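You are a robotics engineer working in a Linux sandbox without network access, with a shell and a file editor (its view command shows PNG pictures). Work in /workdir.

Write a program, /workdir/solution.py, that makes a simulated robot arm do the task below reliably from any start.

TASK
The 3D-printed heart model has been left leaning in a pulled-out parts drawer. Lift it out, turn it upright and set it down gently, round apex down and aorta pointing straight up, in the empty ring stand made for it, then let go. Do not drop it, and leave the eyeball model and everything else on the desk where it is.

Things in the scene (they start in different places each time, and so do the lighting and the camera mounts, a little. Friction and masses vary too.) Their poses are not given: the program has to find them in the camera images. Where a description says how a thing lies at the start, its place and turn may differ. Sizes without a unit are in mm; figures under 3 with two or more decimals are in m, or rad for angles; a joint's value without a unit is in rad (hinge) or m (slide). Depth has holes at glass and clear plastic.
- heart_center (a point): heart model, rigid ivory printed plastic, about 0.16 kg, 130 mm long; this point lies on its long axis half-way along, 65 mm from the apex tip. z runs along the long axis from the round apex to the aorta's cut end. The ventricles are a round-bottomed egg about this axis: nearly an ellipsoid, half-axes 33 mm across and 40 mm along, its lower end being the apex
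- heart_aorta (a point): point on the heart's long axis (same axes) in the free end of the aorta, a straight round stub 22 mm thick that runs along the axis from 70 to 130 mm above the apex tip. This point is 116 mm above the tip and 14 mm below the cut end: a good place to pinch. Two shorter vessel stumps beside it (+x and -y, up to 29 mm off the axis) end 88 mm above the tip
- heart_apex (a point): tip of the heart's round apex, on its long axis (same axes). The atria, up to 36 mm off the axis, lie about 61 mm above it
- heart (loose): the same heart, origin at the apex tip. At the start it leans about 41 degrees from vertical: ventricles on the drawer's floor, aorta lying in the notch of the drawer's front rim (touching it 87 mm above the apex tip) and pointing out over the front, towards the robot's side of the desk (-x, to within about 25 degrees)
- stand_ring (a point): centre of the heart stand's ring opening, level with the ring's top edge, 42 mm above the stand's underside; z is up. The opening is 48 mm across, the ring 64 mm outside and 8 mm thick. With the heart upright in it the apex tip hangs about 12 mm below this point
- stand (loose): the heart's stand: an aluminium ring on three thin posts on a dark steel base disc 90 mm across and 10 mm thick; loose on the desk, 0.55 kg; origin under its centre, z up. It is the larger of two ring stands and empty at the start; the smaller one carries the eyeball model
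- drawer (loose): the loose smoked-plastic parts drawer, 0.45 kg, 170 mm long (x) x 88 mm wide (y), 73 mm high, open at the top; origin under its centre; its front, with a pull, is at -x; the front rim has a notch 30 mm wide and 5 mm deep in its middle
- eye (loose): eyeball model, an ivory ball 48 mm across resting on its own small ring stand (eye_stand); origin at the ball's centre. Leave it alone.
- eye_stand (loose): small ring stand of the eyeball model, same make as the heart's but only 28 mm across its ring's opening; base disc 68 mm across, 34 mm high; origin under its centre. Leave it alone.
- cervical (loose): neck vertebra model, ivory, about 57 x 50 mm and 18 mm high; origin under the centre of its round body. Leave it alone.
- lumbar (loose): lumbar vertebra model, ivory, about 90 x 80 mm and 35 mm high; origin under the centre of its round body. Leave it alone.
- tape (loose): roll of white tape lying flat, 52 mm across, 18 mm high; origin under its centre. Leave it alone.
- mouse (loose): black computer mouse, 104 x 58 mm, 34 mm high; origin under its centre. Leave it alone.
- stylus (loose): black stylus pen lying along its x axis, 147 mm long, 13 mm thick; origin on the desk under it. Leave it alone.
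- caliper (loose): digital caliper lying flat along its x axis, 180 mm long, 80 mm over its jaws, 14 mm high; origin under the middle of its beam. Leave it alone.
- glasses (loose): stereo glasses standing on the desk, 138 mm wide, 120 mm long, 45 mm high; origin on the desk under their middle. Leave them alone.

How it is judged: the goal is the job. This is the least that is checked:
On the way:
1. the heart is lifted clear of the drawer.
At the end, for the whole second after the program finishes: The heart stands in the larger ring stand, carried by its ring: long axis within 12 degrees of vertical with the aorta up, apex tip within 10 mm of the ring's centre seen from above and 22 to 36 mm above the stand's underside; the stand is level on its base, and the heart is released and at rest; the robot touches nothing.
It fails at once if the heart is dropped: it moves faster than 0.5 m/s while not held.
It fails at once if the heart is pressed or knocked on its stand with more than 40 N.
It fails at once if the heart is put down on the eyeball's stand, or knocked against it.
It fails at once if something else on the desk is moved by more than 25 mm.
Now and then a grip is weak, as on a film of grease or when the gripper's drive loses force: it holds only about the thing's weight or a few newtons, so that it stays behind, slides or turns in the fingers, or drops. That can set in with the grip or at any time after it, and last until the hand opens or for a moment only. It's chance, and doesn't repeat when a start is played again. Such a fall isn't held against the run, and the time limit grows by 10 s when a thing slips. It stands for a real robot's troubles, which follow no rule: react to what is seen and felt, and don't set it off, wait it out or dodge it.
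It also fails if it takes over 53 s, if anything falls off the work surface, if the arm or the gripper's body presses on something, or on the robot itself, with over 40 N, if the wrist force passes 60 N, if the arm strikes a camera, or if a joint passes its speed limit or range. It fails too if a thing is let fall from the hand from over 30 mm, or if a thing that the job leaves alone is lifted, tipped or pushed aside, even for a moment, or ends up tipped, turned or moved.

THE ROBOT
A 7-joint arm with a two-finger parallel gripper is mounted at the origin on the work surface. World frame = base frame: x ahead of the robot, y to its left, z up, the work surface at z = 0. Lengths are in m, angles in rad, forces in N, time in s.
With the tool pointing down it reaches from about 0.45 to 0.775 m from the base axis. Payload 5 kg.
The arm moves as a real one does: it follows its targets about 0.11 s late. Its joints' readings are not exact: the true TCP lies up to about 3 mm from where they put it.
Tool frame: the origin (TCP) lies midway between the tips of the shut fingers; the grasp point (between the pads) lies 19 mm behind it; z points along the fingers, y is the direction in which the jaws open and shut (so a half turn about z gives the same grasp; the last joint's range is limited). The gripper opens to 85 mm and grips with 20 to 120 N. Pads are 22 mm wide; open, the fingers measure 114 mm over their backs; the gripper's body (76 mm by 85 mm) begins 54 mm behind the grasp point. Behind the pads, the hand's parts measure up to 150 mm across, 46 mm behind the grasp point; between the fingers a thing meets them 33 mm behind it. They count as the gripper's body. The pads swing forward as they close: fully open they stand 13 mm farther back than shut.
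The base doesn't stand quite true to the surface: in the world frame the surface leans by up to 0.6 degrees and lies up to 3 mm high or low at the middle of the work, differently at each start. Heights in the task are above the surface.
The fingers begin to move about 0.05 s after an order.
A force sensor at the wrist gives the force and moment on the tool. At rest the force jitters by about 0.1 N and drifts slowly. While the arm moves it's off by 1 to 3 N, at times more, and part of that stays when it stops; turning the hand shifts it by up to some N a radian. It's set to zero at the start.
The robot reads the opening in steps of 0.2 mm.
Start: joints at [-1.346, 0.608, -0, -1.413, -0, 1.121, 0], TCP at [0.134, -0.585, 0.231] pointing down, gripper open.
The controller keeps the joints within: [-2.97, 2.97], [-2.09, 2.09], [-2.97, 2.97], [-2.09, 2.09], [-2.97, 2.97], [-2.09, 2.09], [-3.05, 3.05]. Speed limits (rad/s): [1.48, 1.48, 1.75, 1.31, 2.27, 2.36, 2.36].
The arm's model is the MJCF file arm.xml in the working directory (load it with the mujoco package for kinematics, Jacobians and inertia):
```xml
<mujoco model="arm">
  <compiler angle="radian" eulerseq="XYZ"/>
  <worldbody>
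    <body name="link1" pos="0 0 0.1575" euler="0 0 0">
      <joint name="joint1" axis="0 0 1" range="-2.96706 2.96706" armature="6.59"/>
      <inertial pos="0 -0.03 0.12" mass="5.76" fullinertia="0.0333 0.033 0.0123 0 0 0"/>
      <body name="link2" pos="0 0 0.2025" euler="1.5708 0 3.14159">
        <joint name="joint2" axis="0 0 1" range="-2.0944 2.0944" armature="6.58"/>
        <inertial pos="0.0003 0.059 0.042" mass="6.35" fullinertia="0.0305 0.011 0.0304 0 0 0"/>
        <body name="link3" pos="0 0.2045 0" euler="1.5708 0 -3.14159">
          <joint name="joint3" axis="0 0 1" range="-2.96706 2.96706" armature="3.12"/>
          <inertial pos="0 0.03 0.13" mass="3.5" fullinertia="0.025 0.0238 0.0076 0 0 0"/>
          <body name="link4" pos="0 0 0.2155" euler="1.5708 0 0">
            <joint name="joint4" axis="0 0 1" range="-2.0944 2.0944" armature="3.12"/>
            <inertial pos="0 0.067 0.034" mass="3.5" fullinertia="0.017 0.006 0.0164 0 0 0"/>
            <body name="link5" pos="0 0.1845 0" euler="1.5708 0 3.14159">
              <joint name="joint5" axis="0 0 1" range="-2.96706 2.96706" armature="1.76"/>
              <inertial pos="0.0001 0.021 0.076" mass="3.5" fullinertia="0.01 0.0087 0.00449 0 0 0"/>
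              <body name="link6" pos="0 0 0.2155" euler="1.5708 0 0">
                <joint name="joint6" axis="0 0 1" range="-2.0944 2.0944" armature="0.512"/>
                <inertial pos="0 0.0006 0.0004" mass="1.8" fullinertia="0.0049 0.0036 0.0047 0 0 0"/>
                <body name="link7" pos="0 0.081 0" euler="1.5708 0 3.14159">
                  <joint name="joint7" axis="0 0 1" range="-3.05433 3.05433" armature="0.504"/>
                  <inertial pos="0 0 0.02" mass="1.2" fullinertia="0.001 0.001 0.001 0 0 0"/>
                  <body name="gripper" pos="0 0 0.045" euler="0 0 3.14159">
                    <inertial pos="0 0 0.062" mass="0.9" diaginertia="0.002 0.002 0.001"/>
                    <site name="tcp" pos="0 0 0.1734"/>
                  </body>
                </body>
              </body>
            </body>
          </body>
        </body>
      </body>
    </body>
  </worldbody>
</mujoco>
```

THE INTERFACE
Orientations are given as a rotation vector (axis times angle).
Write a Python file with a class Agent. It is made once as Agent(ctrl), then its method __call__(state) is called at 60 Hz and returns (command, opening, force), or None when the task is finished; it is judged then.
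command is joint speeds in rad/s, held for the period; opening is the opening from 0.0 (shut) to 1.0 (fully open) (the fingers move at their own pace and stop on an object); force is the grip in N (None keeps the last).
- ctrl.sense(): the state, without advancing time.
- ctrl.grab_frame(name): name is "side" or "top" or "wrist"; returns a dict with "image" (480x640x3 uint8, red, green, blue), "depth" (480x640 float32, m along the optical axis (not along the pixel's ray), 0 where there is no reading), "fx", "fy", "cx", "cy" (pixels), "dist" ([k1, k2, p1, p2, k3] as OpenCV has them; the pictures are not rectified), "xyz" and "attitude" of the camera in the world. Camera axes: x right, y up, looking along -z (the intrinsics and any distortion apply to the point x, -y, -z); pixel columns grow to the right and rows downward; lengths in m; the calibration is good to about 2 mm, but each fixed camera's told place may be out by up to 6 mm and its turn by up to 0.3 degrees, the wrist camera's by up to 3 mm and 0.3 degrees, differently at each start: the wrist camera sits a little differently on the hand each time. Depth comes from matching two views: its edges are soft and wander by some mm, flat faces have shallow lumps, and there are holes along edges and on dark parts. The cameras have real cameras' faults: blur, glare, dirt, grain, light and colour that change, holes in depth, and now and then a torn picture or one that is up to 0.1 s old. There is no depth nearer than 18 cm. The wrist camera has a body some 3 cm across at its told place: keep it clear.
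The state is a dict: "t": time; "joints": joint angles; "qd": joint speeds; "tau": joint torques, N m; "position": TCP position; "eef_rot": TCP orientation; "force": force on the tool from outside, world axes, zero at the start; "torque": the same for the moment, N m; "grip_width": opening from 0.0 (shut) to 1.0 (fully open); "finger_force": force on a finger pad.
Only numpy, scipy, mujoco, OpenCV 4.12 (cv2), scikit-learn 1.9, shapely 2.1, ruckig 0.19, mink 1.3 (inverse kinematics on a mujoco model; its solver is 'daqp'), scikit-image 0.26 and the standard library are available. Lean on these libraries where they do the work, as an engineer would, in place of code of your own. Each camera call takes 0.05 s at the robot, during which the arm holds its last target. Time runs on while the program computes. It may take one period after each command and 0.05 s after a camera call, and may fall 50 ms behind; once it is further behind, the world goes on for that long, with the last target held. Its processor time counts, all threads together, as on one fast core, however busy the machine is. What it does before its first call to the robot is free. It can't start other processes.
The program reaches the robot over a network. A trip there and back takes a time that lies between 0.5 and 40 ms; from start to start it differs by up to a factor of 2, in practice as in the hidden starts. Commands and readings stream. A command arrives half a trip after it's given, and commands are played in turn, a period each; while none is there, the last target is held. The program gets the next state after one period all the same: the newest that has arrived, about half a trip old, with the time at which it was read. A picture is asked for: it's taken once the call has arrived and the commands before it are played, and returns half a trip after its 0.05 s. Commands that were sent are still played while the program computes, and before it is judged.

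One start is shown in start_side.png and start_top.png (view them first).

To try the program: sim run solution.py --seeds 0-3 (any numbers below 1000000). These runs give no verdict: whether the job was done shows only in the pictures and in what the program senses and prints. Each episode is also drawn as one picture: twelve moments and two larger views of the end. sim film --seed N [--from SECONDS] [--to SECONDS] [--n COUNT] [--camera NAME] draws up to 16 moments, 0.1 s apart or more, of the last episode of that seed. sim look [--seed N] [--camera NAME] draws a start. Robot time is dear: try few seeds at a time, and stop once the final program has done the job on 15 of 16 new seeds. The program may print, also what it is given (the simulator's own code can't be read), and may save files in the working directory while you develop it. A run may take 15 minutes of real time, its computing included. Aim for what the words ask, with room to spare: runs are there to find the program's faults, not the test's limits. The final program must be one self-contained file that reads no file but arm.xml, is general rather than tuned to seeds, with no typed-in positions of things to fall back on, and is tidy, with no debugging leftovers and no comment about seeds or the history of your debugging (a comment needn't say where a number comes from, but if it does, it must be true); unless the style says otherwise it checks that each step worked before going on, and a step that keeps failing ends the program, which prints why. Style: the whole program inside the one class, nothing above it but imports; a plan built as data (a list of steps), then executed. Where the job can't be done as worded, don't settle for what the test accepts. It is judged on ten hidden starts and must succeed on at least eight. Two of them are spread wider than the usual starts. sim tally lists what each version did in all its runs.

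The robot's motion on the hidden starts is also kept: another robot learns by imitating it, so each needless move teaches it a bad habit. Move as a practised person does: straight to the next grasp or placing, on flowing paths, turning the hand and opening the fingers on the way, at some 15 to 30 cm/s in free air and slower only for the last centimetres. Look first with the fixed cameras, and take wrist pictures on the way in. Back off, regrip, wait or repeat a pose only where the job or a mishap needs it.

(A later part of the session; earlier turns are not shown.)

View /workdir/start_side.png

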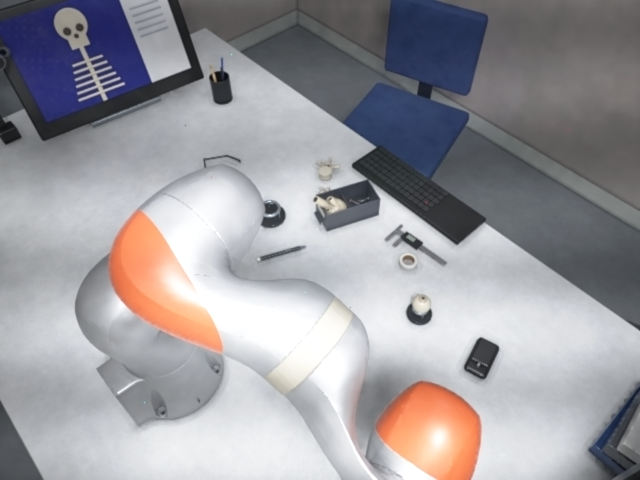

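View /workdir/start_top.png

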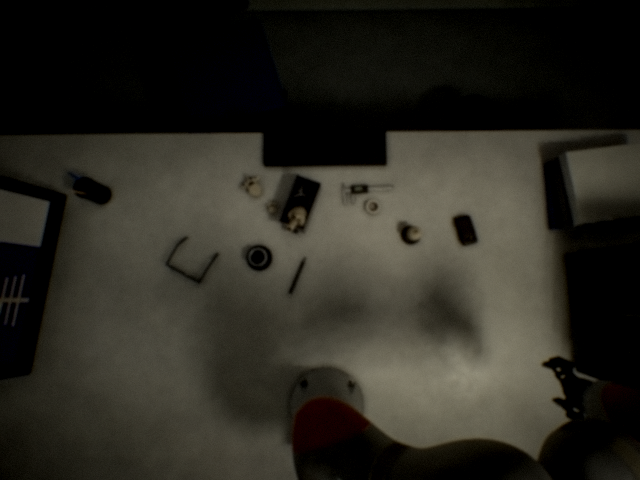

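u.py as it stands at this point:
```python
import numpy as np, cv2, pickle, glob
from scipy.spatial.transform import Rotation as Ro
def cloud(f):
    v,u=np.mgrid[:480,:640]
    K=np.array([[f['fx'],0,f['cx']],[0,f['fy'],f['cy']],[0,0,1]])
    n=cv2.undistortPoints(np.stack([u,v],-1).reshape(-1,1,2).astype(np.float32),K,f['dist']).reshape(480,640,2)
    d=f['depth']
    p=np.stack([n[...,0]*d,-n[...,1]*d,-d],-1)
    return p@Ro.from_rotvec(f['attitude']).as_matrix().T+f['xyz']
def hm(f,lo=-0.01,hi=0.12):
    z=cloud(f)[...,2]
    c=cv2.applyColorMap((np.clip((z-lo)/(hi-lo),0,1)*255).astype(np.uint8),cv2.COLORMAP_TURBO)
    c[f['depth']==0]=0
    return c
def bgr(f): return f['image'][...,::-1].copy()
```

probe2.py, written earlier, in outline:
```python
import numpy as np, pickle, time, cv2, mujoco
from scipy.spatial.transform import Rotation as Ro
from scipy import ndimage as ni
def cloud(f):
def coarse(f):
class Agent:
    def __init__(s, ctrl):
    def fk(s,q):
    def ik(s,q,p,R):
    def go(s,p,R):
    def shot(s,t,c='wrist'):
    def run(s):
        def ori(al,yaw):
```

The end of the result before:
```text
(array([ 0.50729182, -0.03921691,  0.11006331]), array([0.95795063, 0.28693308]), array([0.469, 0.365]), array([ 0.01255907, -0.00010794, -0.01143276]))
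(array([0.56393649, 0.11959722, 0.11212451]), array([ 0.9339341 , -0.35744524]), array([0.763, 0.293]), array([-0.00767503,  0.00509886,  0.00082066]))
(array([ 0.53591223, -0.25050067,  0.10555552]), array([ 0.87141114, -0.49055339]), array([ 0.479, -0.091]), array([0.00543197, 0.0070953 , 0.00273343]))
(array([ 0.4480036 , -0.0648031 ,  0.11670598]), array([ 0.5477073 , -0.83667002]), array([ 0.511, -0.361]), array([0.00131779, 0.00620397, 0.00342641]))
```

```bash
cd /workdir; sim run probe2.py --seeds 0,2 ; ls -R pics data; python -c "
from u import *
for i,p in enumerate(sorted(glob.glob('data/w_*'))):
    fr,log=pickle.load(open(p,'rb'))
    e=[f for f in fr if f['tag']=='end']
    im=[np.vstack([bgr(f),hm(f)]) for f in e]
    cv2.imwrite('w%d.png'%i,np.vstack([np.hstack(im[:3]),np.hstack([im[3],im[5],im[8]])]))
"
```

```text
seed 0: ran (26.84 s, 0.13 s of it while the program computed)
  peaks (forces smoothed over 0.04 s; joint_speed as a share of its limit): {'wrist_N': 8.66, 'joint_speed': 0.52}
  printed:
    [ 0.4480036  -0.0648031   0.11670598] [ 0.5477073  -0.83667002] [ 0.511 -0.361] [0.00131779 0.00620397 0.00342641]
    ik [-0.45  0.34  0.37 -1.89 -0.15  0.93  0.98] 0.0
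    ik [-0.13  0.21  0.31 -2.06 -0.59  0.74  1.58] 0.0852
    ik [-0.12  0.33  0.26 -2.06 -0.7   0.63  1.68] 0.1056
    ik [-1.03  0.41  0.87 -2.04 -0.31  0.69 -0.41] 0.0
    ik [-0.52  0.71  0.66 -1.55 -0.52  1.35 -0.12] 0.0
    ik [-0.67  0.67  0.47 -1.58 -0.02  1.25  0.75] 0.0
    ik [-0.63  0.32  0.24 -2.03  0.31  0.7   1.75] 0.0
    ik [-0.04  0.48 -0.19 -1.74  0.09  1.03  3.02] 0.0
    ik [-0.08  1.62 -2.04 -1.06  1.55  2.06  3.02] 2.05
seed 2: ran (25.68 s, 0.21 s of it while the program computed)
  peaks (forces smoothed over 0.04 s; joint_speed as a share of its limit): {'wrist_N': 9.72, 'joint_speed': 0.56}
  printed:
    [ 0.53591223 -0.25050067  0.10555552] [ 0.87141114 -0.49055339] [ 0.479 -0.091] [0.00543197 0.0070953  0.00273343]
    ik [-0.64  0.62  0.3  -1.46 -0.19  1.09  0.21] 0.0
    ik [-0.63  0.37  0.27 -1.93 -0.27  0.52  0.32] 0.0
    ik [-0.59  0.48  0.22 -1.91 -0.33  0.43  0.37] 0.0
    ik [-1.06  0.81  0.8  -1.42 -0.41  1.07 -1.14] 0.0
    ik [-0.58  0.86  0.57 -1.23 -0.69  1.37 -0.82] 0.0
    ik [-0.6   1.06  0.39 -0.81 -0.27  1.71  0.2 ] 0.0
    ik [-0.77  0.77  0.24 -1.29  0.13  1.17  1.27] 0.0
    ik [-0.33  0.76 -0.11 -1.25  0.01  1.2   2.39] 0.0
    ik [-0.54  0.67  0.56 -1.54 -0.36  1.34  0.11] 0.0
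seed 0 drawn, picture: /workdir/pics/film_6_0.png
seed 2 drawn, picture: /workdir/pics/film_6_2.png
2 run
data:
p_1799212929543.pkl
p_1799212929616.pkl
p_1799212929643.pkl
p_1799212929670.pkl
w_1799213145326.pkl
w_1799213145805.pkl

pics:
film_6_0.png
film_6_2.png
```

View /workdir/w0.png

View /workdir/w1.png

View /workdir/pics/film_6_2.png

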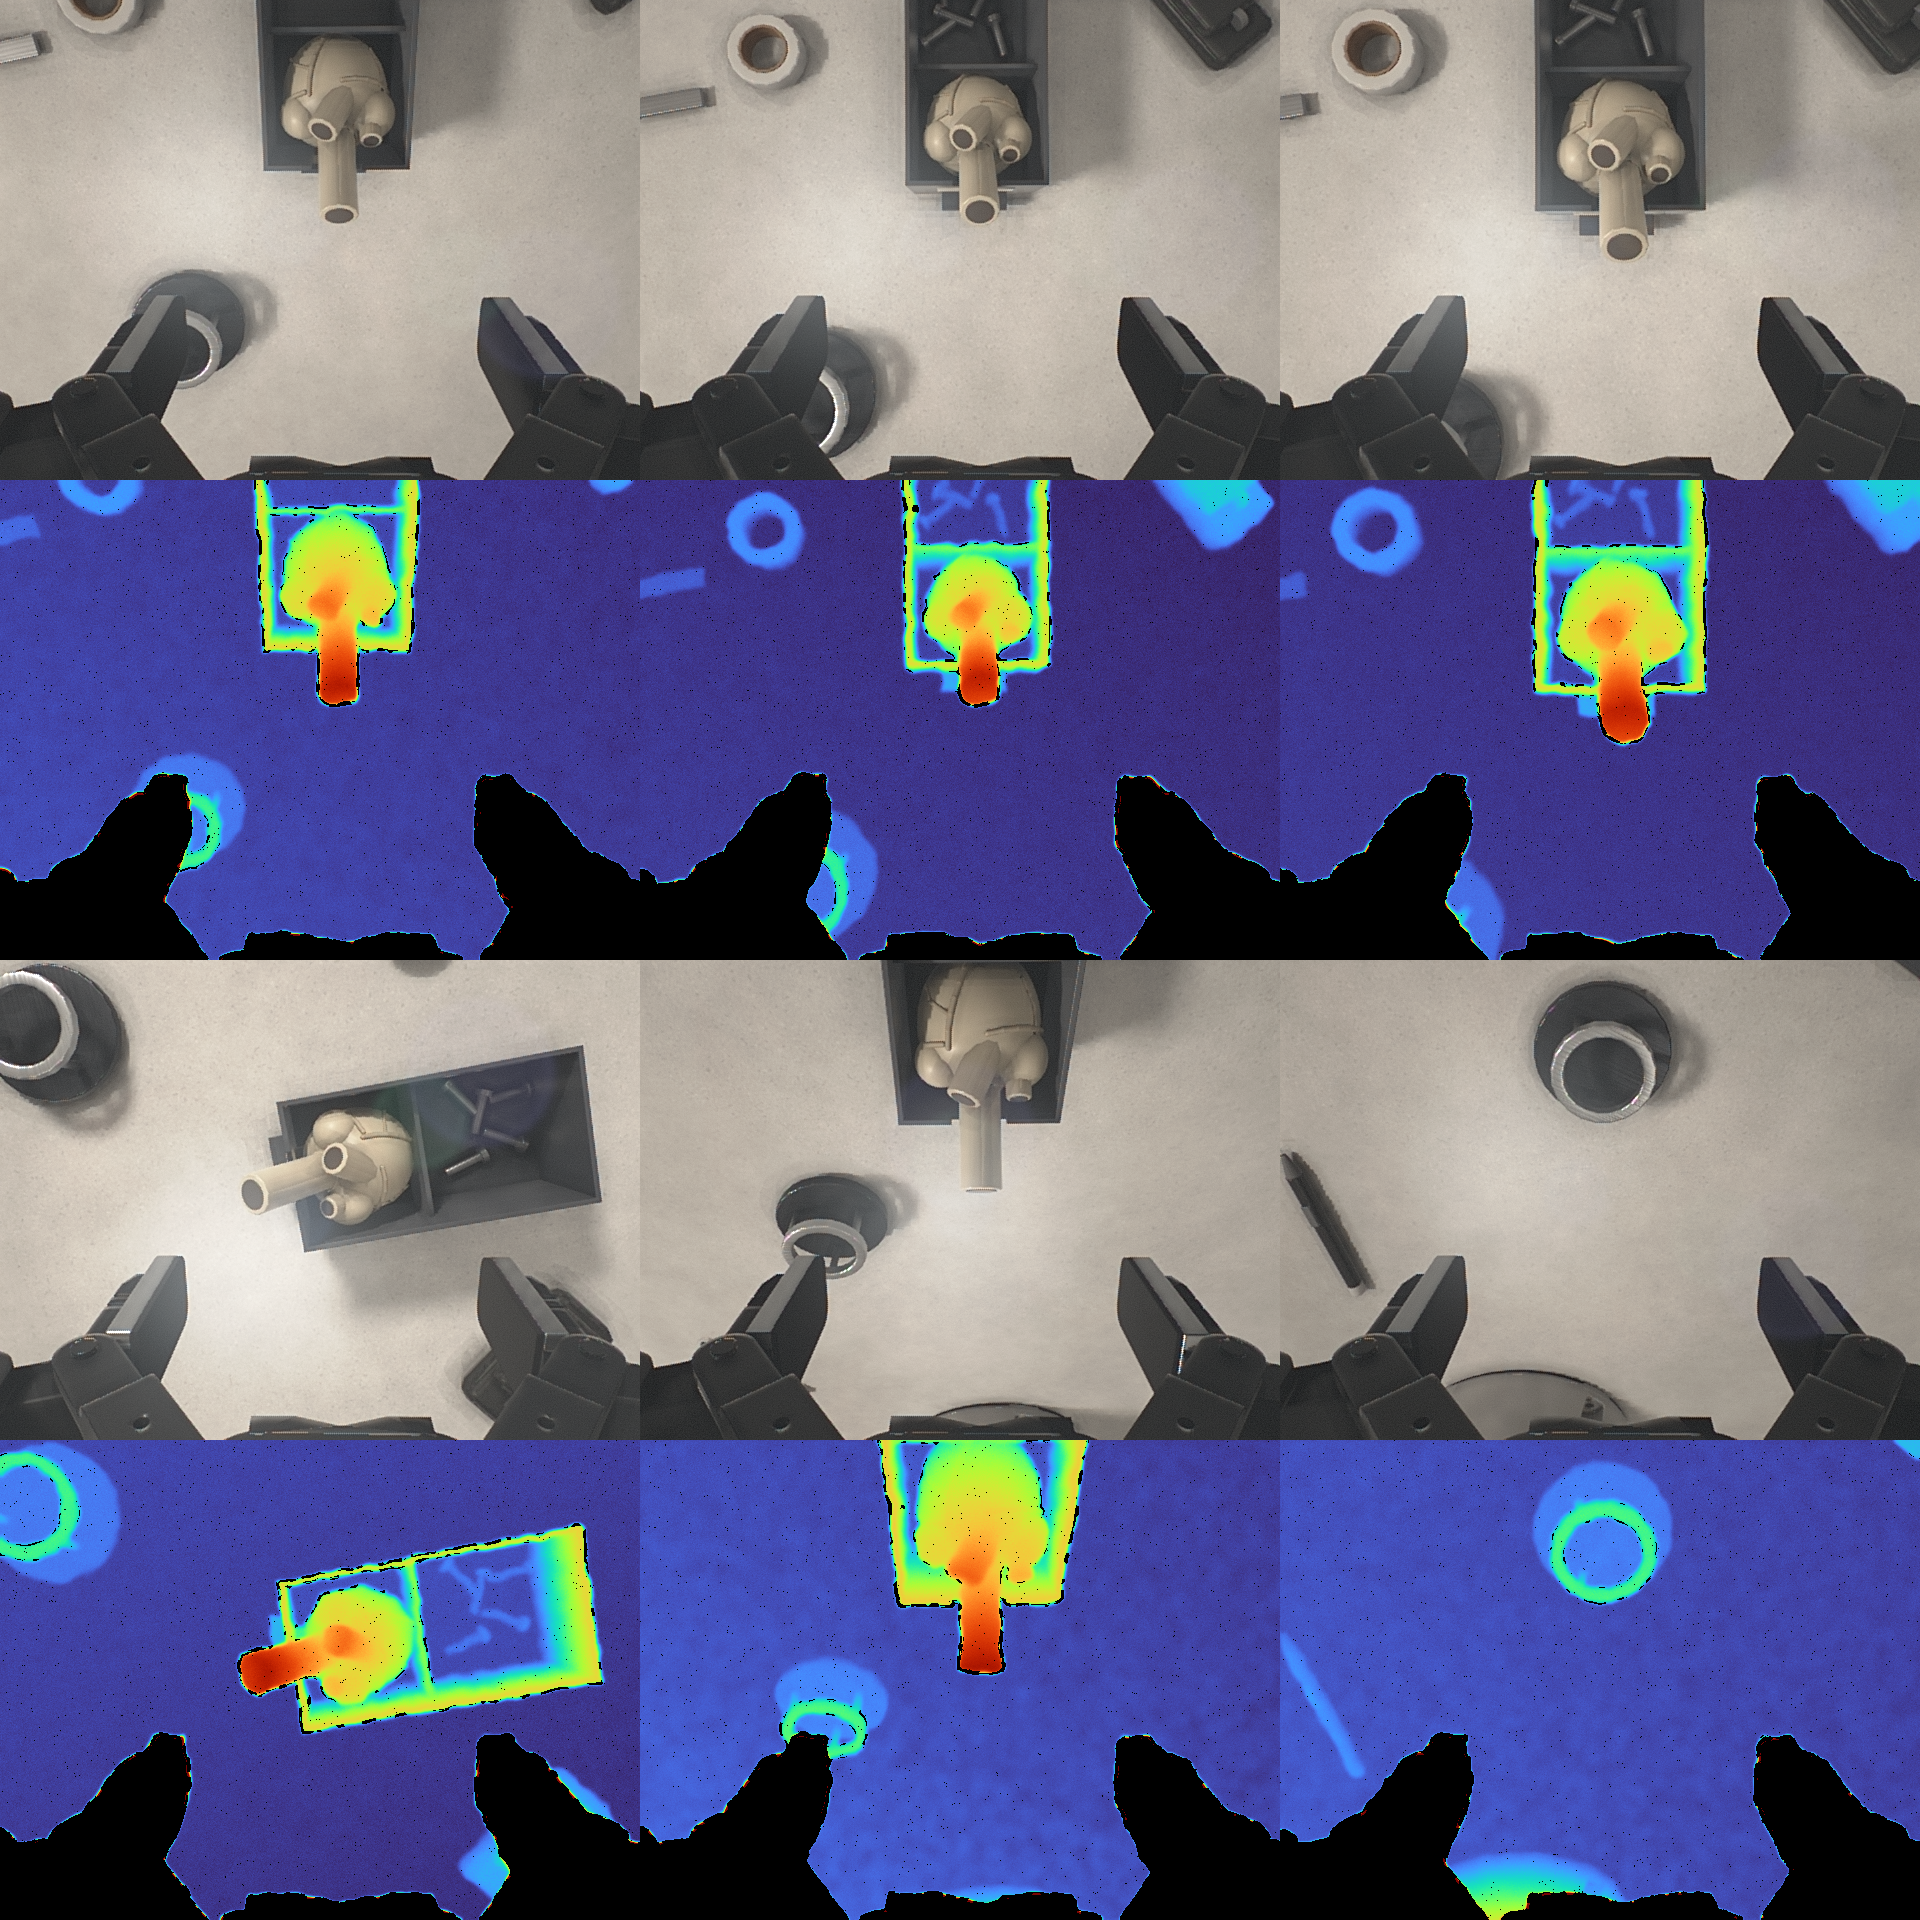

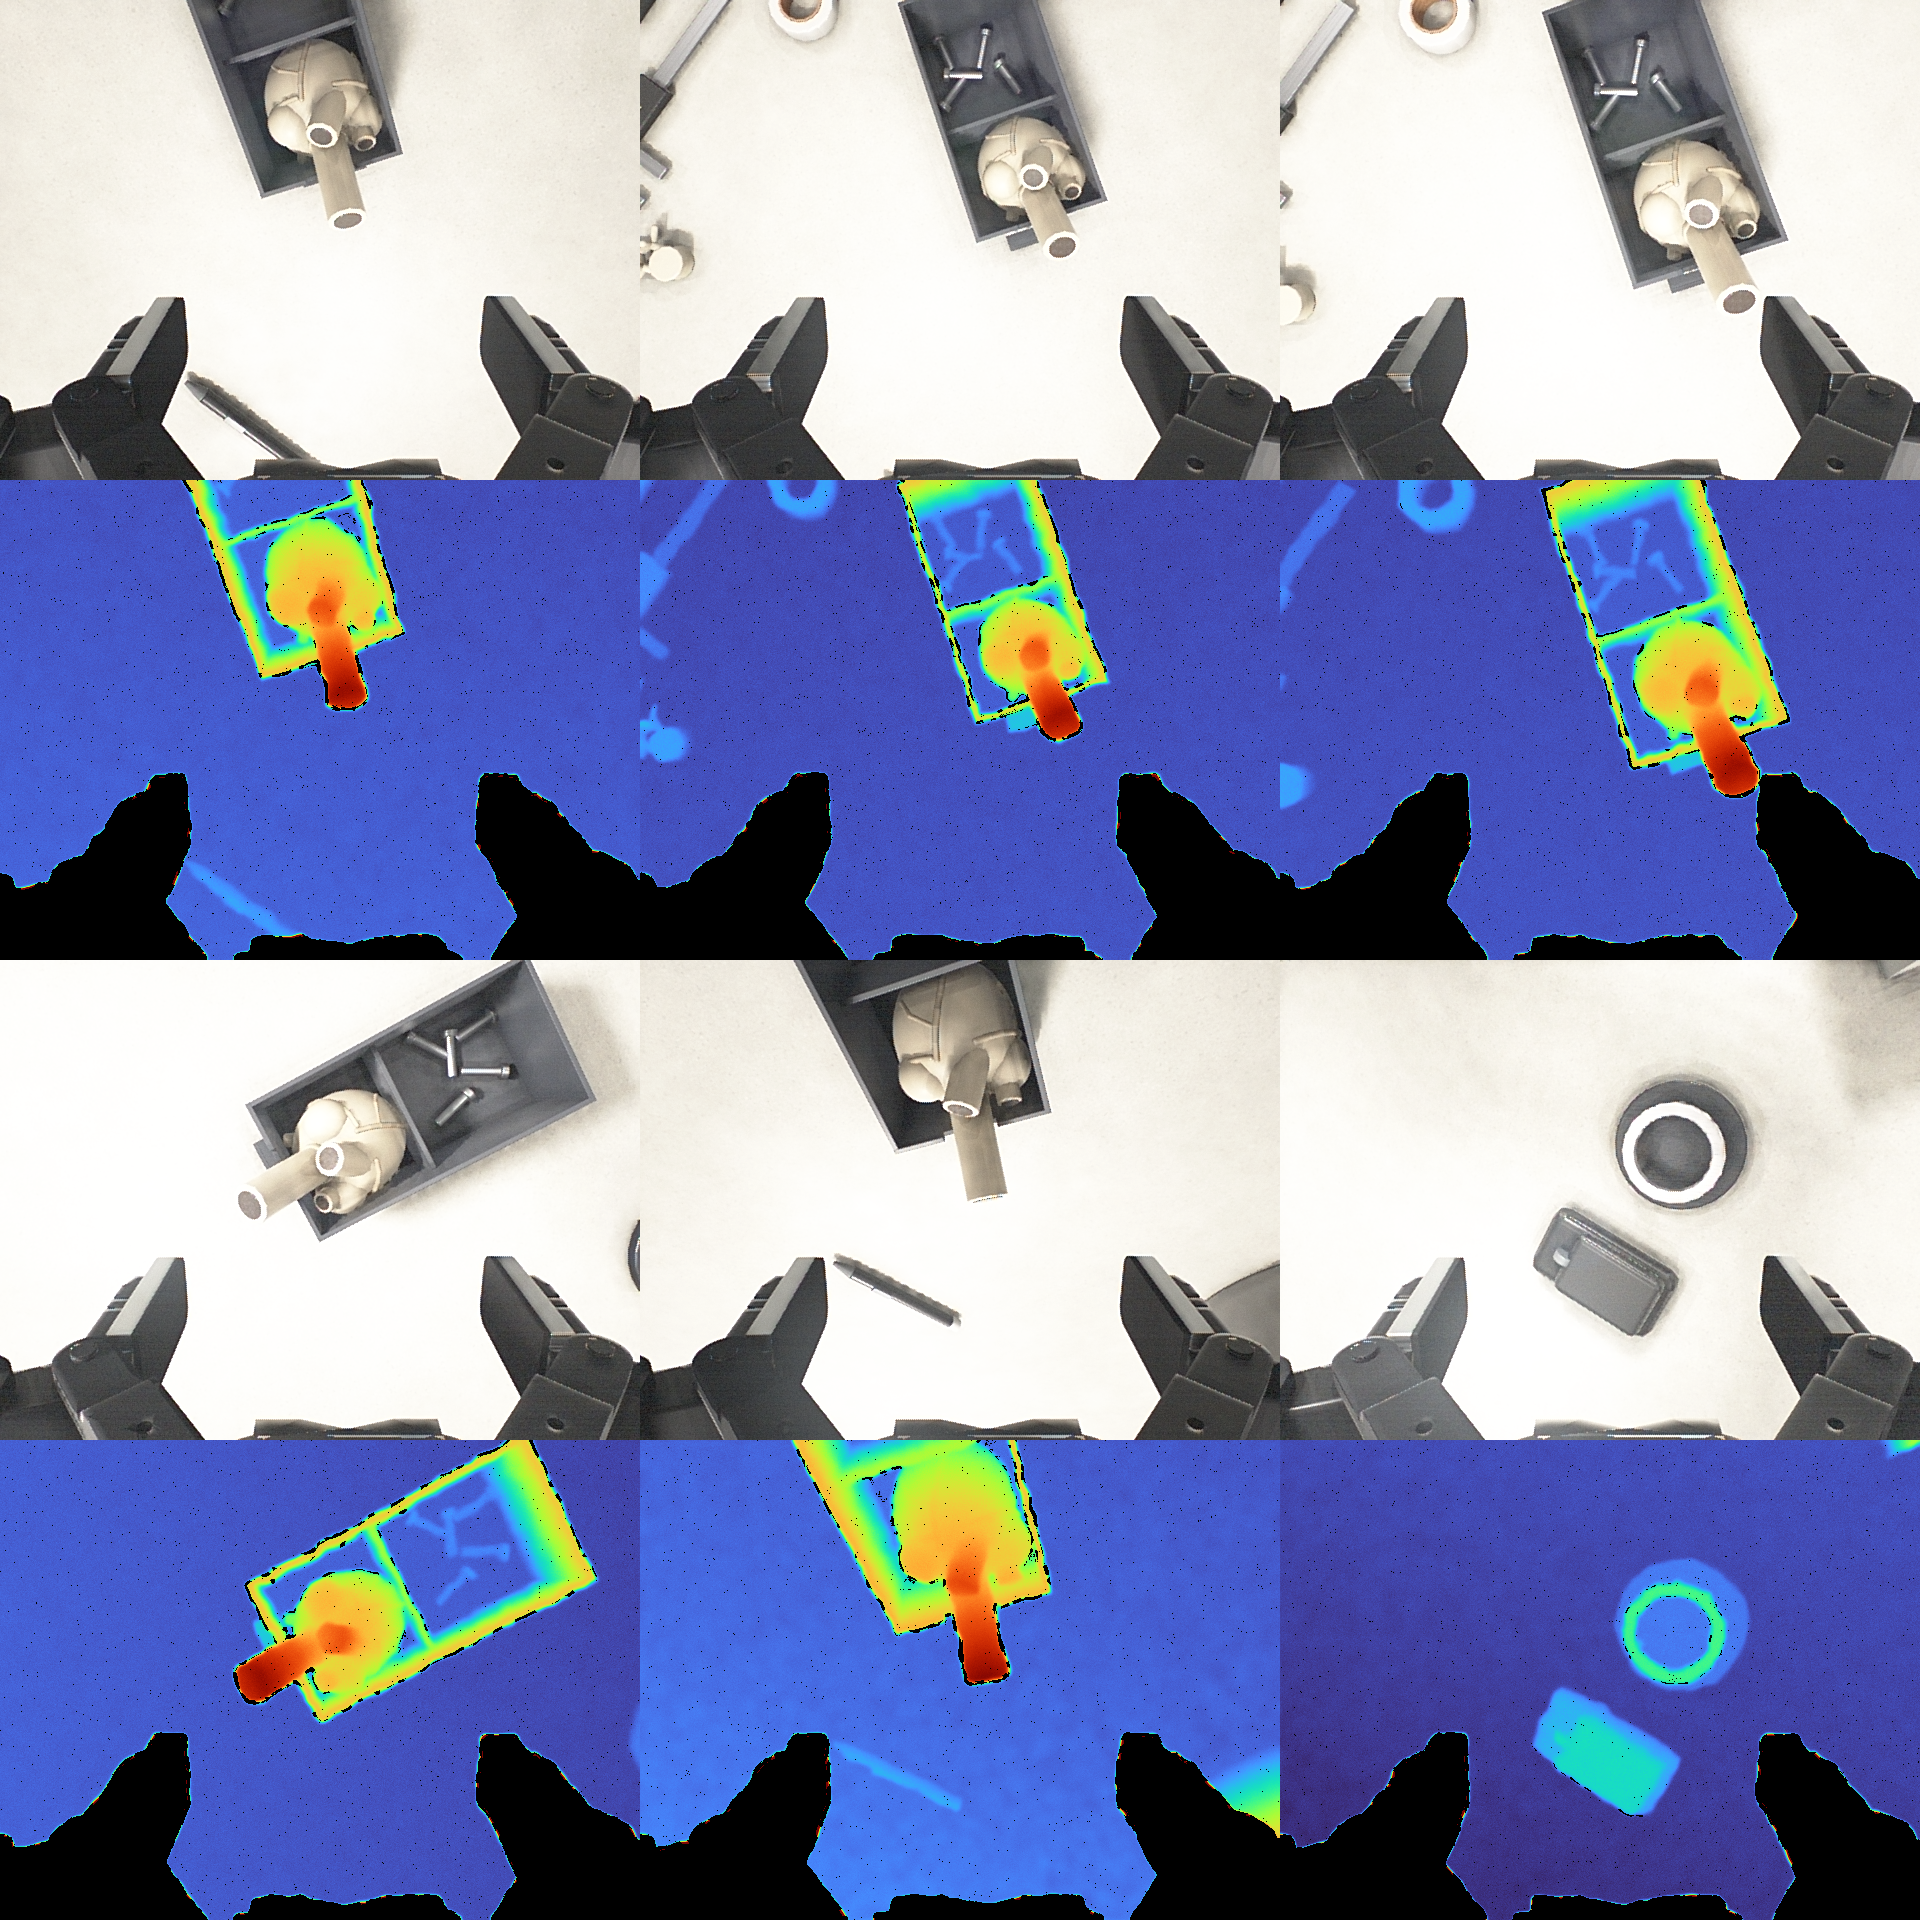

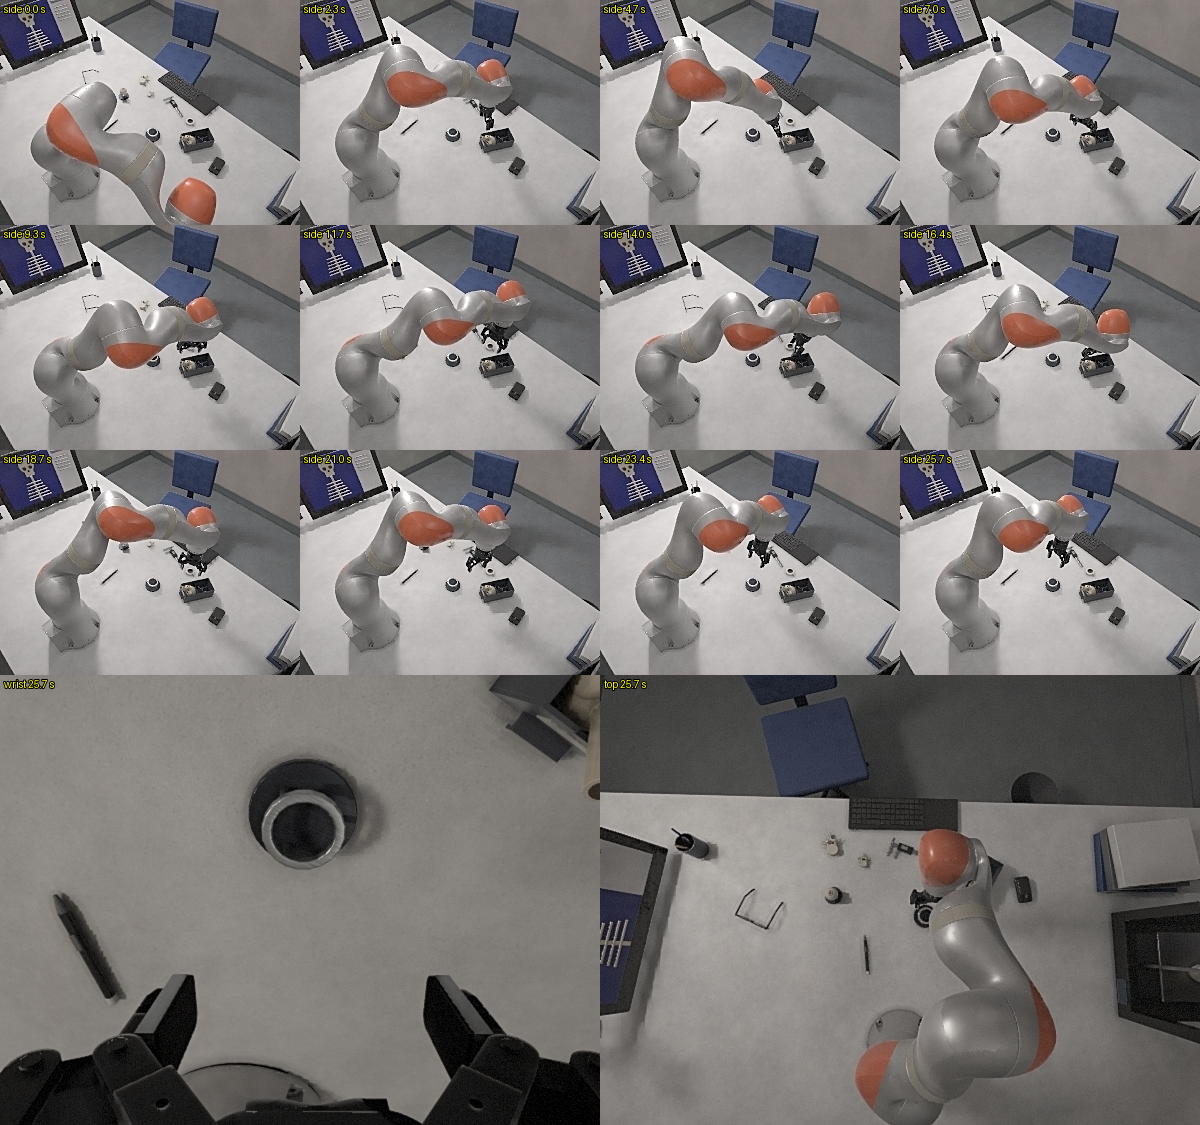

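```bash
cd /workdir; cat > shape.py <<'E'
from u import *
from probe2 import coarse
from scipy.optimize import least_squares
np.set_printoptions(precision=2,suppress=True,linewidth=150)
def cyl(p,a,b,r):
    L=np.linalg.norm(b-a);u=(b-a)/L;t=(p-a)@u;rho=np.linalg.norm(p-a-t[:,None]*u,axis=1)
    d=np.c_[rho-r,abs(t-L/2)-L/2];return np.minimum(d.max(1),0)+np.linalg.norm(np.maximum(d,0),axis=1)
def ell(p,c,r):
    k0=np.linalg.norm((p-c)/r,axis=1);k1=np.linalg.norm((p-c)/r**2,axis=1);return k0*(k0-1)/k1
A=np.array
def sdf(p,s):
    return np.min([ell(p,A([0,0,40.]),A([33,33,40.])),cyl(p,A([0,0,60.]),A([0,0,130.]),11),ell(p,s[:3],s[3]*np.ones(3)),ell(p,s[4:7],s[7]*np.ones(3)),cyl(p,s[8:11],s[11:14],s[14]),cyl(p,s[15:18],s[18:21],s[21])],0)
s0=A([0,21,61,15, 0,-21,61,15, 18,-3,55,21,4,88,8, 0,-22,60,0,-22,88,6.])
F=[];X=[];M=[]
for p in sorted(glob.glob('data/w_*')):
    fr,log=pickle.load(open(p,'rb'))
    top,d,stand,c=coarse(fr[0])
    if len(F): d=A([np.cos(-.66),np.sin(-.66)])
    R=Ro.from_euler('z',np.arctan2(d[1],d[0]))*Ro.from_euler('y',-.72)
    x0=np.r_[top*1000-R.apply([8,0,128]),R.as_rotvec()]
    for f in fr[1:-2]:
        P=cloud(f)*1000; g=f['image'].astype(float)
        m=(f['depth']>0)&(np.linalg.norm(P-(x0[:3]+R.apply([0,0,65])),axis=-1)<80)&(P[...,2]>30)&(g[...,0]-g[...,2]>12)&(g[...,0]>70)
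        m=cv2.erode(cv2.morphologyEx(m.astype('u1'),cv2.MORPH_CLOSE,np.ones((3,3))),np.ones((5,5)))>0
        m&=f['depth']>0
        Q=P[m][::6]
        if len(Q)<200: continue
        r=least_squares(lambda x:sdf(Ro.from_rotvec(x[3:]).inv().apply(Q-x[:3]),s0),x0,loss='cauchy',f_scale=2,x_scale=[1,1,1,.02,.02,.02])
        if f['tag']=='end':F.append(Q);X.append(r.x)
        M.append((f,Q,r.x))
s=s0
for it in range(6):
    Pl=np.vstack([Ro.from_rotvec(x[3:]).inv().apply(Q-x[:3]) for Q,x in zip(F,X)])
    s=least_squares(lambda s:np.r_[sdf(Pl[::2],s),.3*(s-s0)],s,loss='cauchy',f_scale=1.5).x
    X=[least_squares(lambda x:sdf(Ro.from_rotvec(x[3:]).inv().apply(Q-x[:3]),s),x,loss='cauchy',f_scale=1.5,x_scale=[1,1,1,.02,.02,.02]).x for Q,x in zip(F,X)]
print(s)
for f,Q,x in M:
    r=least_squares(lambda x:sdf(Ro.from_rotvec(x[3:]).inv().apply(Q-x[:3]),s),x,loss='cauchy',f_scale=1.5,x_scale=[1,1,1,.02,.02,.02]);x=r.x
    R=Ro.from_rotvec(x[3:]);print(f['tag'],len(Q),x[:3]+R.apply([0,0,116]),R.as_euler('ZYZ',degrees=True),np.median(abs(r.fun)).round(2),np.abs(f['st']['qd']).max().round(2))
im=np.zeros((900,1800,3),'u1');e=sdf(Pl,s);col=cv2.applyColorMap(np.clip(128+e*32,0,255).astype('u1')[:,None],cv2.COLORMAP_JET)[:,0]
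for k,(a,b,c) in enumerate(((1,2,0),(0,2,1),(0,1,2))):
    o=np.argsort(Pl[:,c])
    for q,cc in zip(Pl[o],col[o]): cv2.circle(im,(int(300+600*k+q[a]*6),int((850 if k<2 else 450)-q[b]*6)),1,cc.tolist(),-1)
cv2.imwrite('a.png',im)
t=A([l[0]['t'] for l in log]);print(np.unique(np.diff(t).round(3),return_counts=True))
for l in log[::25]: print(round(l[0]['t'],2),l[0]['force'],l[0]['torque'],(l[1]-l[0]['joints'])*1000)
E
python shape.py
```

View /workdir/a.png

```text
[  6.1   18.95  61.06  14.32   0.65 -20.58  61.92  15.45  17.57  -8.29  56.26  21.09   5.97  87.54   8.96   2.64 -21.6   60.03   2.15 -20.6   83.48
   6.67]
end 1813 [ 529.3  -256.27   93.5 ] [ 152.13   41.43 -171.2 ] 0.47 0.0
mid 1753 [ 529.12 -256.27   92.78] [ 151.54   41.51 -171.26] 0.5 0.57
end 1360 [ 529.51 -256.81   91.48] [ 151.53   41.4  -171.31] 0.47 0.0
mid 1545 [ 529.46 -256.64   91.54] [ 151.64   41.37 -171.38] 0.49 0.2
end 2027 [ 529.78 -256.39   91.83] [ 151.05   41.39 -171.52] 0.41 0.0
mid 2420 [ 530.02 -257.76   93.01] [ 151.64   41.41 -172.09] 0.46 0.6
end 1611 [ 531.97 -259.67   93.77] [ 152.55   41.58 -172.27] 0.49 0.0
mid 1917 [ 531.73 -259.57   94.02] [ 151.89   41.55 -171.79] 0.52 0.66
end 1683 [ 531.63 -259.93   94.62] [ 152.01   41.5  -171.8 ] 0.51 0.0
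mid 2180 [ 530.16 -259.07   94.77] [ 152.21   41.5  -171.89] 0.49 0.66
end 2419 [ 529.51 -257.34   95.59] [ 152.7    41.43 -171.62] 0.48 0.0
mid 2566 [ 530.2  -254.94   95.31] [ 151.76   41.41 -171.27] 0.49 0.59
end 1915 [ 532.67 -253.22   95.38] [ 151.92   41.12 -171.59] 0.5 0.0
mid 2033 [ 533.52 -253.16   94.45] [ 151.38   41.13 -171.4 ] 0.46 0.66
end 1762 [ 534.17 -253.73   93.19] [ 150.93   41.33 -171.91] 0.5 0.0
end 1854 [437.62 -66.64  98.26] [139.17  41.62 170.22] 0.49 0.0
mid 1682 [437.4  -67.29  98.  ] [138.75  41.2  170.4 ] 0.53 0.65
end 1251 [437.45 -68.19  97.21] [138.55  41.57 170.9 ] 0.49 0.0
mid 1373 [437.46 -68.62  97.15] [138.69  41.72 170.43] 0.54 0.2
end 1718 [437.67 -68.43  97.29] [138.55  41.8  170.73] 0.49 0.0
mid 1948 [437.11 -69.16  98.24] [139.14  41.17 170.  ] 0.51 0.67
end 1598 [438.07 -69.84  98.43] [139.08  41.15 170.86] 0.49 0.0
mid 1750 [437.94 -69.6   98.86] [138.72  41.6  170.97] 0.46 0.64
end 1898 [438.16 -70.35 100.34] [138.94  41.26 170.41] 0.5 0.0
mid 2623 [437.64 -69.26 100.34] [139.78  41.15 169.45] 0.49 0.66
end 2687 [438.28 -66.62 100.45] [139.66  41.5  169.78] 0.48 0.0
mid 2536 [438.99 -65.21  99.86] [139.44  41.64 170.31] 0.47 0.66
end 1527 [441.04 -64.6   99.54] [138.93  41.37 170.  ] 0.45 0.0
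mid 1762 [441.58 -65.24  99.2 ] [138.64  41.53 170.55] 0.52 0.66
end 1342 [441.45 -66.6   98.59] [139.45  41.55 170.3 ] 0.45 0.0
(array([0.02, 0.07, 0.08, 0.15]), array([1437,   13,    4,    1]))
0.0 [0. 0. 0.] [-0.   -0.   -0.01] [ 0. -0.  0. -0. -0. -0.  0.]
0.55 [-1.64 -0.54 -0.73] [-0.05  0.09 -0.01] [ 29.81  -8.75  12.28 -15.84  -4.91  -6.23  32.15]
0.97 [-1.71 -2.23 -0.83] [-0.09  0.03  0.  ] [ 80.44 -23.72  32.85 -43.12 -13.42 -16.92  87.4 ]
1.44 [ 0.43 -2.6  -0.19] [-0.09 -0.01  0.01] [ 89.76 -26.47  36.81 -48.14 -14.92 -18.82  97.34]
1.86 [ 1.07  0.73 -0.3 ] [ 0.06 -0.02  0.  ] [ 53.42 -15.78  21.59 -28.78  -9.04 -11.38  58.64]
2.27 [-0.31  1.21  0.04] [0.06 0.05 0.  ] [ 5.08 -1.49  1.98 -2.84 -0.91 -1.15  5.84]
2.75 [-0.44  0.01 -0.14] [-0.02  0.02  0.01] [ 0.05 -0.02 -0.01 -0.03 -0.07 -0.03  0.1 ]
3.17 [-0.39 -0.61 -0.44] [-0.    0.02  0.  ] [ 36.42 -14.67  -6.55 -19.29 -49.49 -21.14  68.55]
3.64 [-0.71 -0.19 -1.03] [0.21 0.17 0.  ] [ 48.78 -19.64  -8.87 -25.86 -66.4  -28.41  92.06]
4.06 [-0.43  0.46  0.02] [ 0.31  0.3  -0.01] [ 5.7  -2.27 -1.16 -3.16 -8.   -3.45 11.24]
4.54 [-0.28  0.02 -0.41] [0.3  0.28 0.01] [ 0.02  0.24 -0.11  0.   -0.27 -0.25  0.21]
5.02 [-0.3  -0.21 -0.03] [ 0.29  0.31 -0.  ] [  2.25  21.43  -9.8    0.06 -23.01 -21.54  18.48]
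5.43 [-0.2  -0.04 -0.59] [ 0.29  0.33 -0.  ] [ 0.12  0.95 -0.46  0.03 -1.19 -1.16  0.99]
5.91 [-0.26  0.03 -0.33] [ 0.3   0.32 -0.01] [-0.35  0.03  0.26  0.01  0.16  0.02 -0.8 ]
6.33 [-0.42 -0.06  0.  ] [0.31 0.3  0.  ] [ -7.05   0.64   4.74   0.19   3.07   0.41 -16.04]
6.74 [-0.33  0.05 -0.14] [0.29 0.3  0.02] [-18.66   1.7   12.57   0.51   8.14   1.09 -42.57]
7.16 [-0.19  0.65  0.42] [ 0.28  0.26 -0.01] [-30.8    2.81  20.77   0.84  13.44   1.8  -70.34]
7.58 [-0.34  0.23 -0.69] [ 0.22  0.26 -0.  ] [-40.2    3.67  27.13   1.1   17.56   2.35 -91.89]
7.99 [-1.37 -0.5  -0.3 ] [ 0.14  0.22 -0.01] [ -44.78    4.08   30.23    1.22   19.56    2.62 -102.4 ]
8.47 [-1.29 -0.46 -0.19] [0.07 0.22 0.01] [-43.56   3.97  29.4    1.19  19.02   2.54 -99.57]
8.88 [-1.13 -0.51 -0.44] [0.   0.2  0.01] [-36.88   3.36  24.93   1.    16.13   2.16 -84.44]
9.3 [-1.11 -0.88 -0.4 ] [-0.06  0.23  0.  ] [-26.05   2.38  17.62   0.71  11.4    1.52 -59.7 ]
9.72 [-1.32 -0.92 -0.36] [-0.1   0.23  0.03] [-13.66   1.25   9.26   0.37   5.99   0.8  -31.38]
10.13 [-0.92 -0.72 -0.35] [-0.12  0.24  0.03] [-3.46  0.31  2.36  0.09  1.52  0.2  -8.  ]
10.55 [-0.99 -0.75 -0.17] [-0.12  0.24 -0.  ] [-0.02  0.    0.02 -0.    0.04 -0.   -0.05]
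11.03 [-1.43 -1.12 -0.2 ] [-0.13  0.27 -0.  ] [13.28  7.88 -5.37 12.75 -5.67 16.97  7.46]
11.45 [-1.57 -1.52 -0.64] [-0.13  0.13  0.01] [ 72.85  43.13 -29.67  69.65 -31.07  93.35  40.99]
11.93 [-0.2  -1.31  0.38] [-0.   -0.16  0.03] [ 59.14  34.97 -24.19  56.55 -25.28  76.16  33.42]
12.34 [-0.82 -0.34  0.3 ] [ 0.11 -0.26  0.01] [ 2.37  1.4  -1.22  2.42 -1.11  3.44  1.5 ]
12.82 [-1.16 -0.79  0.24] [ 0.11 -0.25  0.  ] [-0.31 -0.09 -0.4  -0.06  1.04 -0.2   1.78]
13.23 [-0.9  -0.31  0.13] [ 0.08 -0.26 -0.  ] [ -9.97  -2.79 -12.7   -2.03  32.36  -6.15  55.42]
13.65 [-1.36 -0.21  0.01] [-0.07 -0.29  0.01] [-18.13  -5.1  -23.13  -3.71  59.22 -11.3  101.56]
14.12 [-0.67  0.06  0.45] [-0.26 -0.26 -0.01] [-13.84  -3.92 -17.69  -2.85  45.45  -8.68  78.05]
14.54 [-0.42 -0.29  0.36] [-0.36 -0.22  0.  ] [-2.47 -0.71 -3.18 -0.53  8.35 -1.61 14.41]
14.96 [-0.32  0.19  0.3 ] [-0.36 -0.22  0.01] [-0.   -0.   -0.   -0.    0.01 -0.01  0.02]
15.44 [-0.12  0.07  0.4 ] [-0.34 -0.22  0.01] [  1.1   -8.52  -5.53 -11.02   8.13 -13.51  24.48]
15.86 [0.44 0.29 0.01] [-0.33 -0.16 -0.  ] [  3.61 -27.91 -18.36 -36.51  26.71 -44.49  80.57]
16.33 [ 1.54 -0.1   0.21] [-0.33 -0.04 -0.02] [  4.   -30.86 -20.39 -40.54  29.73 -49.49  89.71]
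16.75 [ 0.26 -0.16  0.46] [-0.27  0.14 -0.01] [  3.16 -24.27 -16.02 -31.84  23.35 -38.99  70.57]
17.17 [ 0.43 -0.41  0.61] [-0.25  0.22  0.01] [ 0.65 -4.92 -3.27 -6.5   4.8  -8.06 14.58]
17.58 [ 0.65 -0.64  0.27] [-0.25  0.22 -0.  ] [ 0.   -0.   -0.   -0.01  0.01 -0.02  0.03]
18.06 [ 0.65 -0.6   0.19] [-0.24  0.23  0.  ] [ 6.25  1.71 -4.52  3.2  -2.36  3.59 13.54]
18.48 [ 0.66 -0.67  0.07] [-0.25  0.19 -0.  ] [ 26.58   7.27 -19.3   13.6  -10.06  15.34  57.75]
18.89 [ 0.88 -0.71  0.21] [-0.24  0.1  -0.  ] [ 43.62  11.91 -31.72  22.31 -16.53  25.23  94.94]
19.37 [ 0.54 -1.23 -0.51] [-0.19  0.02  0.01] [ 45.68  12.47 -33.15  23.36 -17.28  26.36  99.18]
19.78 [ 0.77 -1.17 -0.12] [-0.13 -0.08  0.01] [ 33.75   9.21 -24.61  17.27 -12.82  19.59  73.7 ]
20.2 [ 0.67 -1.37  0.17] [-0.08 -0.11  0.02] [12.75  3.48 -9.35  6.53 -4.86  7.45 28.01]
20.62 [ 0.75 -1.27 -0.12] [-0.05 -0.12  0.01] [ 0.23  0.06 -0.19  0.12 -0.1   0.16  0.6 ]
21.1 [ 0.67 -1.2   0.02] [-0.05 -0.11  0.02] [-0.02  0.51 -0.82  0.3   0.64  0.45  0.  ]
21.52 [ 0.35 -0.95  0.01] [-0.05 -0.12  0.01] [ -0.39  11.67 -18.91   6.83  14.8   10.45   0.  ]
21.93 [ 0.82 -0.75  1.17] [-0.1  -0.21  0.01] [ -1.    30.77 -49.88  18.05  39.14  27.66   0.  ]
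22.35 [ 0.14 -0.43 -0.62] [-0.2  -0.26 -0.  ] [ -1.54  49.19 -79.81  28.92  62.69  44.33   0.  ]
22.77 [-0.33 -2.14  0.08] [-0.29 -0.28  0.02] [ -1.86  61.05 -99.07  35.95  77.87  55.09   0.  ]
23.24 [-0.92 -1.77 -0.21] [-0.28 -0.21  0.02] [ -1.89  61.49 -99.67  36.18  78.28  55.29   0.  ]
23.66 [-1.02 -2.21 -0.26] [-0.22 -0.19  0.04] [ -1.61  54.93 -89.07  32.35  70.09  49.63   0.  ]
24.07 [-0.25 -1.2  -0.58] [-0.1  -0.25  0.04] [ -1.17  38.5  -62.47  22.65  49.16  34.81   0.  ]
24.49 [-0.16 -1.88 -0.01] [-0.03 -0.3   0.04] [ -0.61  18.77 -30.51  11.02  24.    17.     0.  ]
24.91 [-0.21 -1.46 -0.01] [-0.02 -0.32  0.04] [-0.14  3.27 -5.39  1.92  4.25  3.01  0.  ]
25.32 [-0.17 -1.68  0.06] [-0.02 -0.34  0.02] [-0.    0.   -0.01  0.    0.01  0.    0.  ]
```

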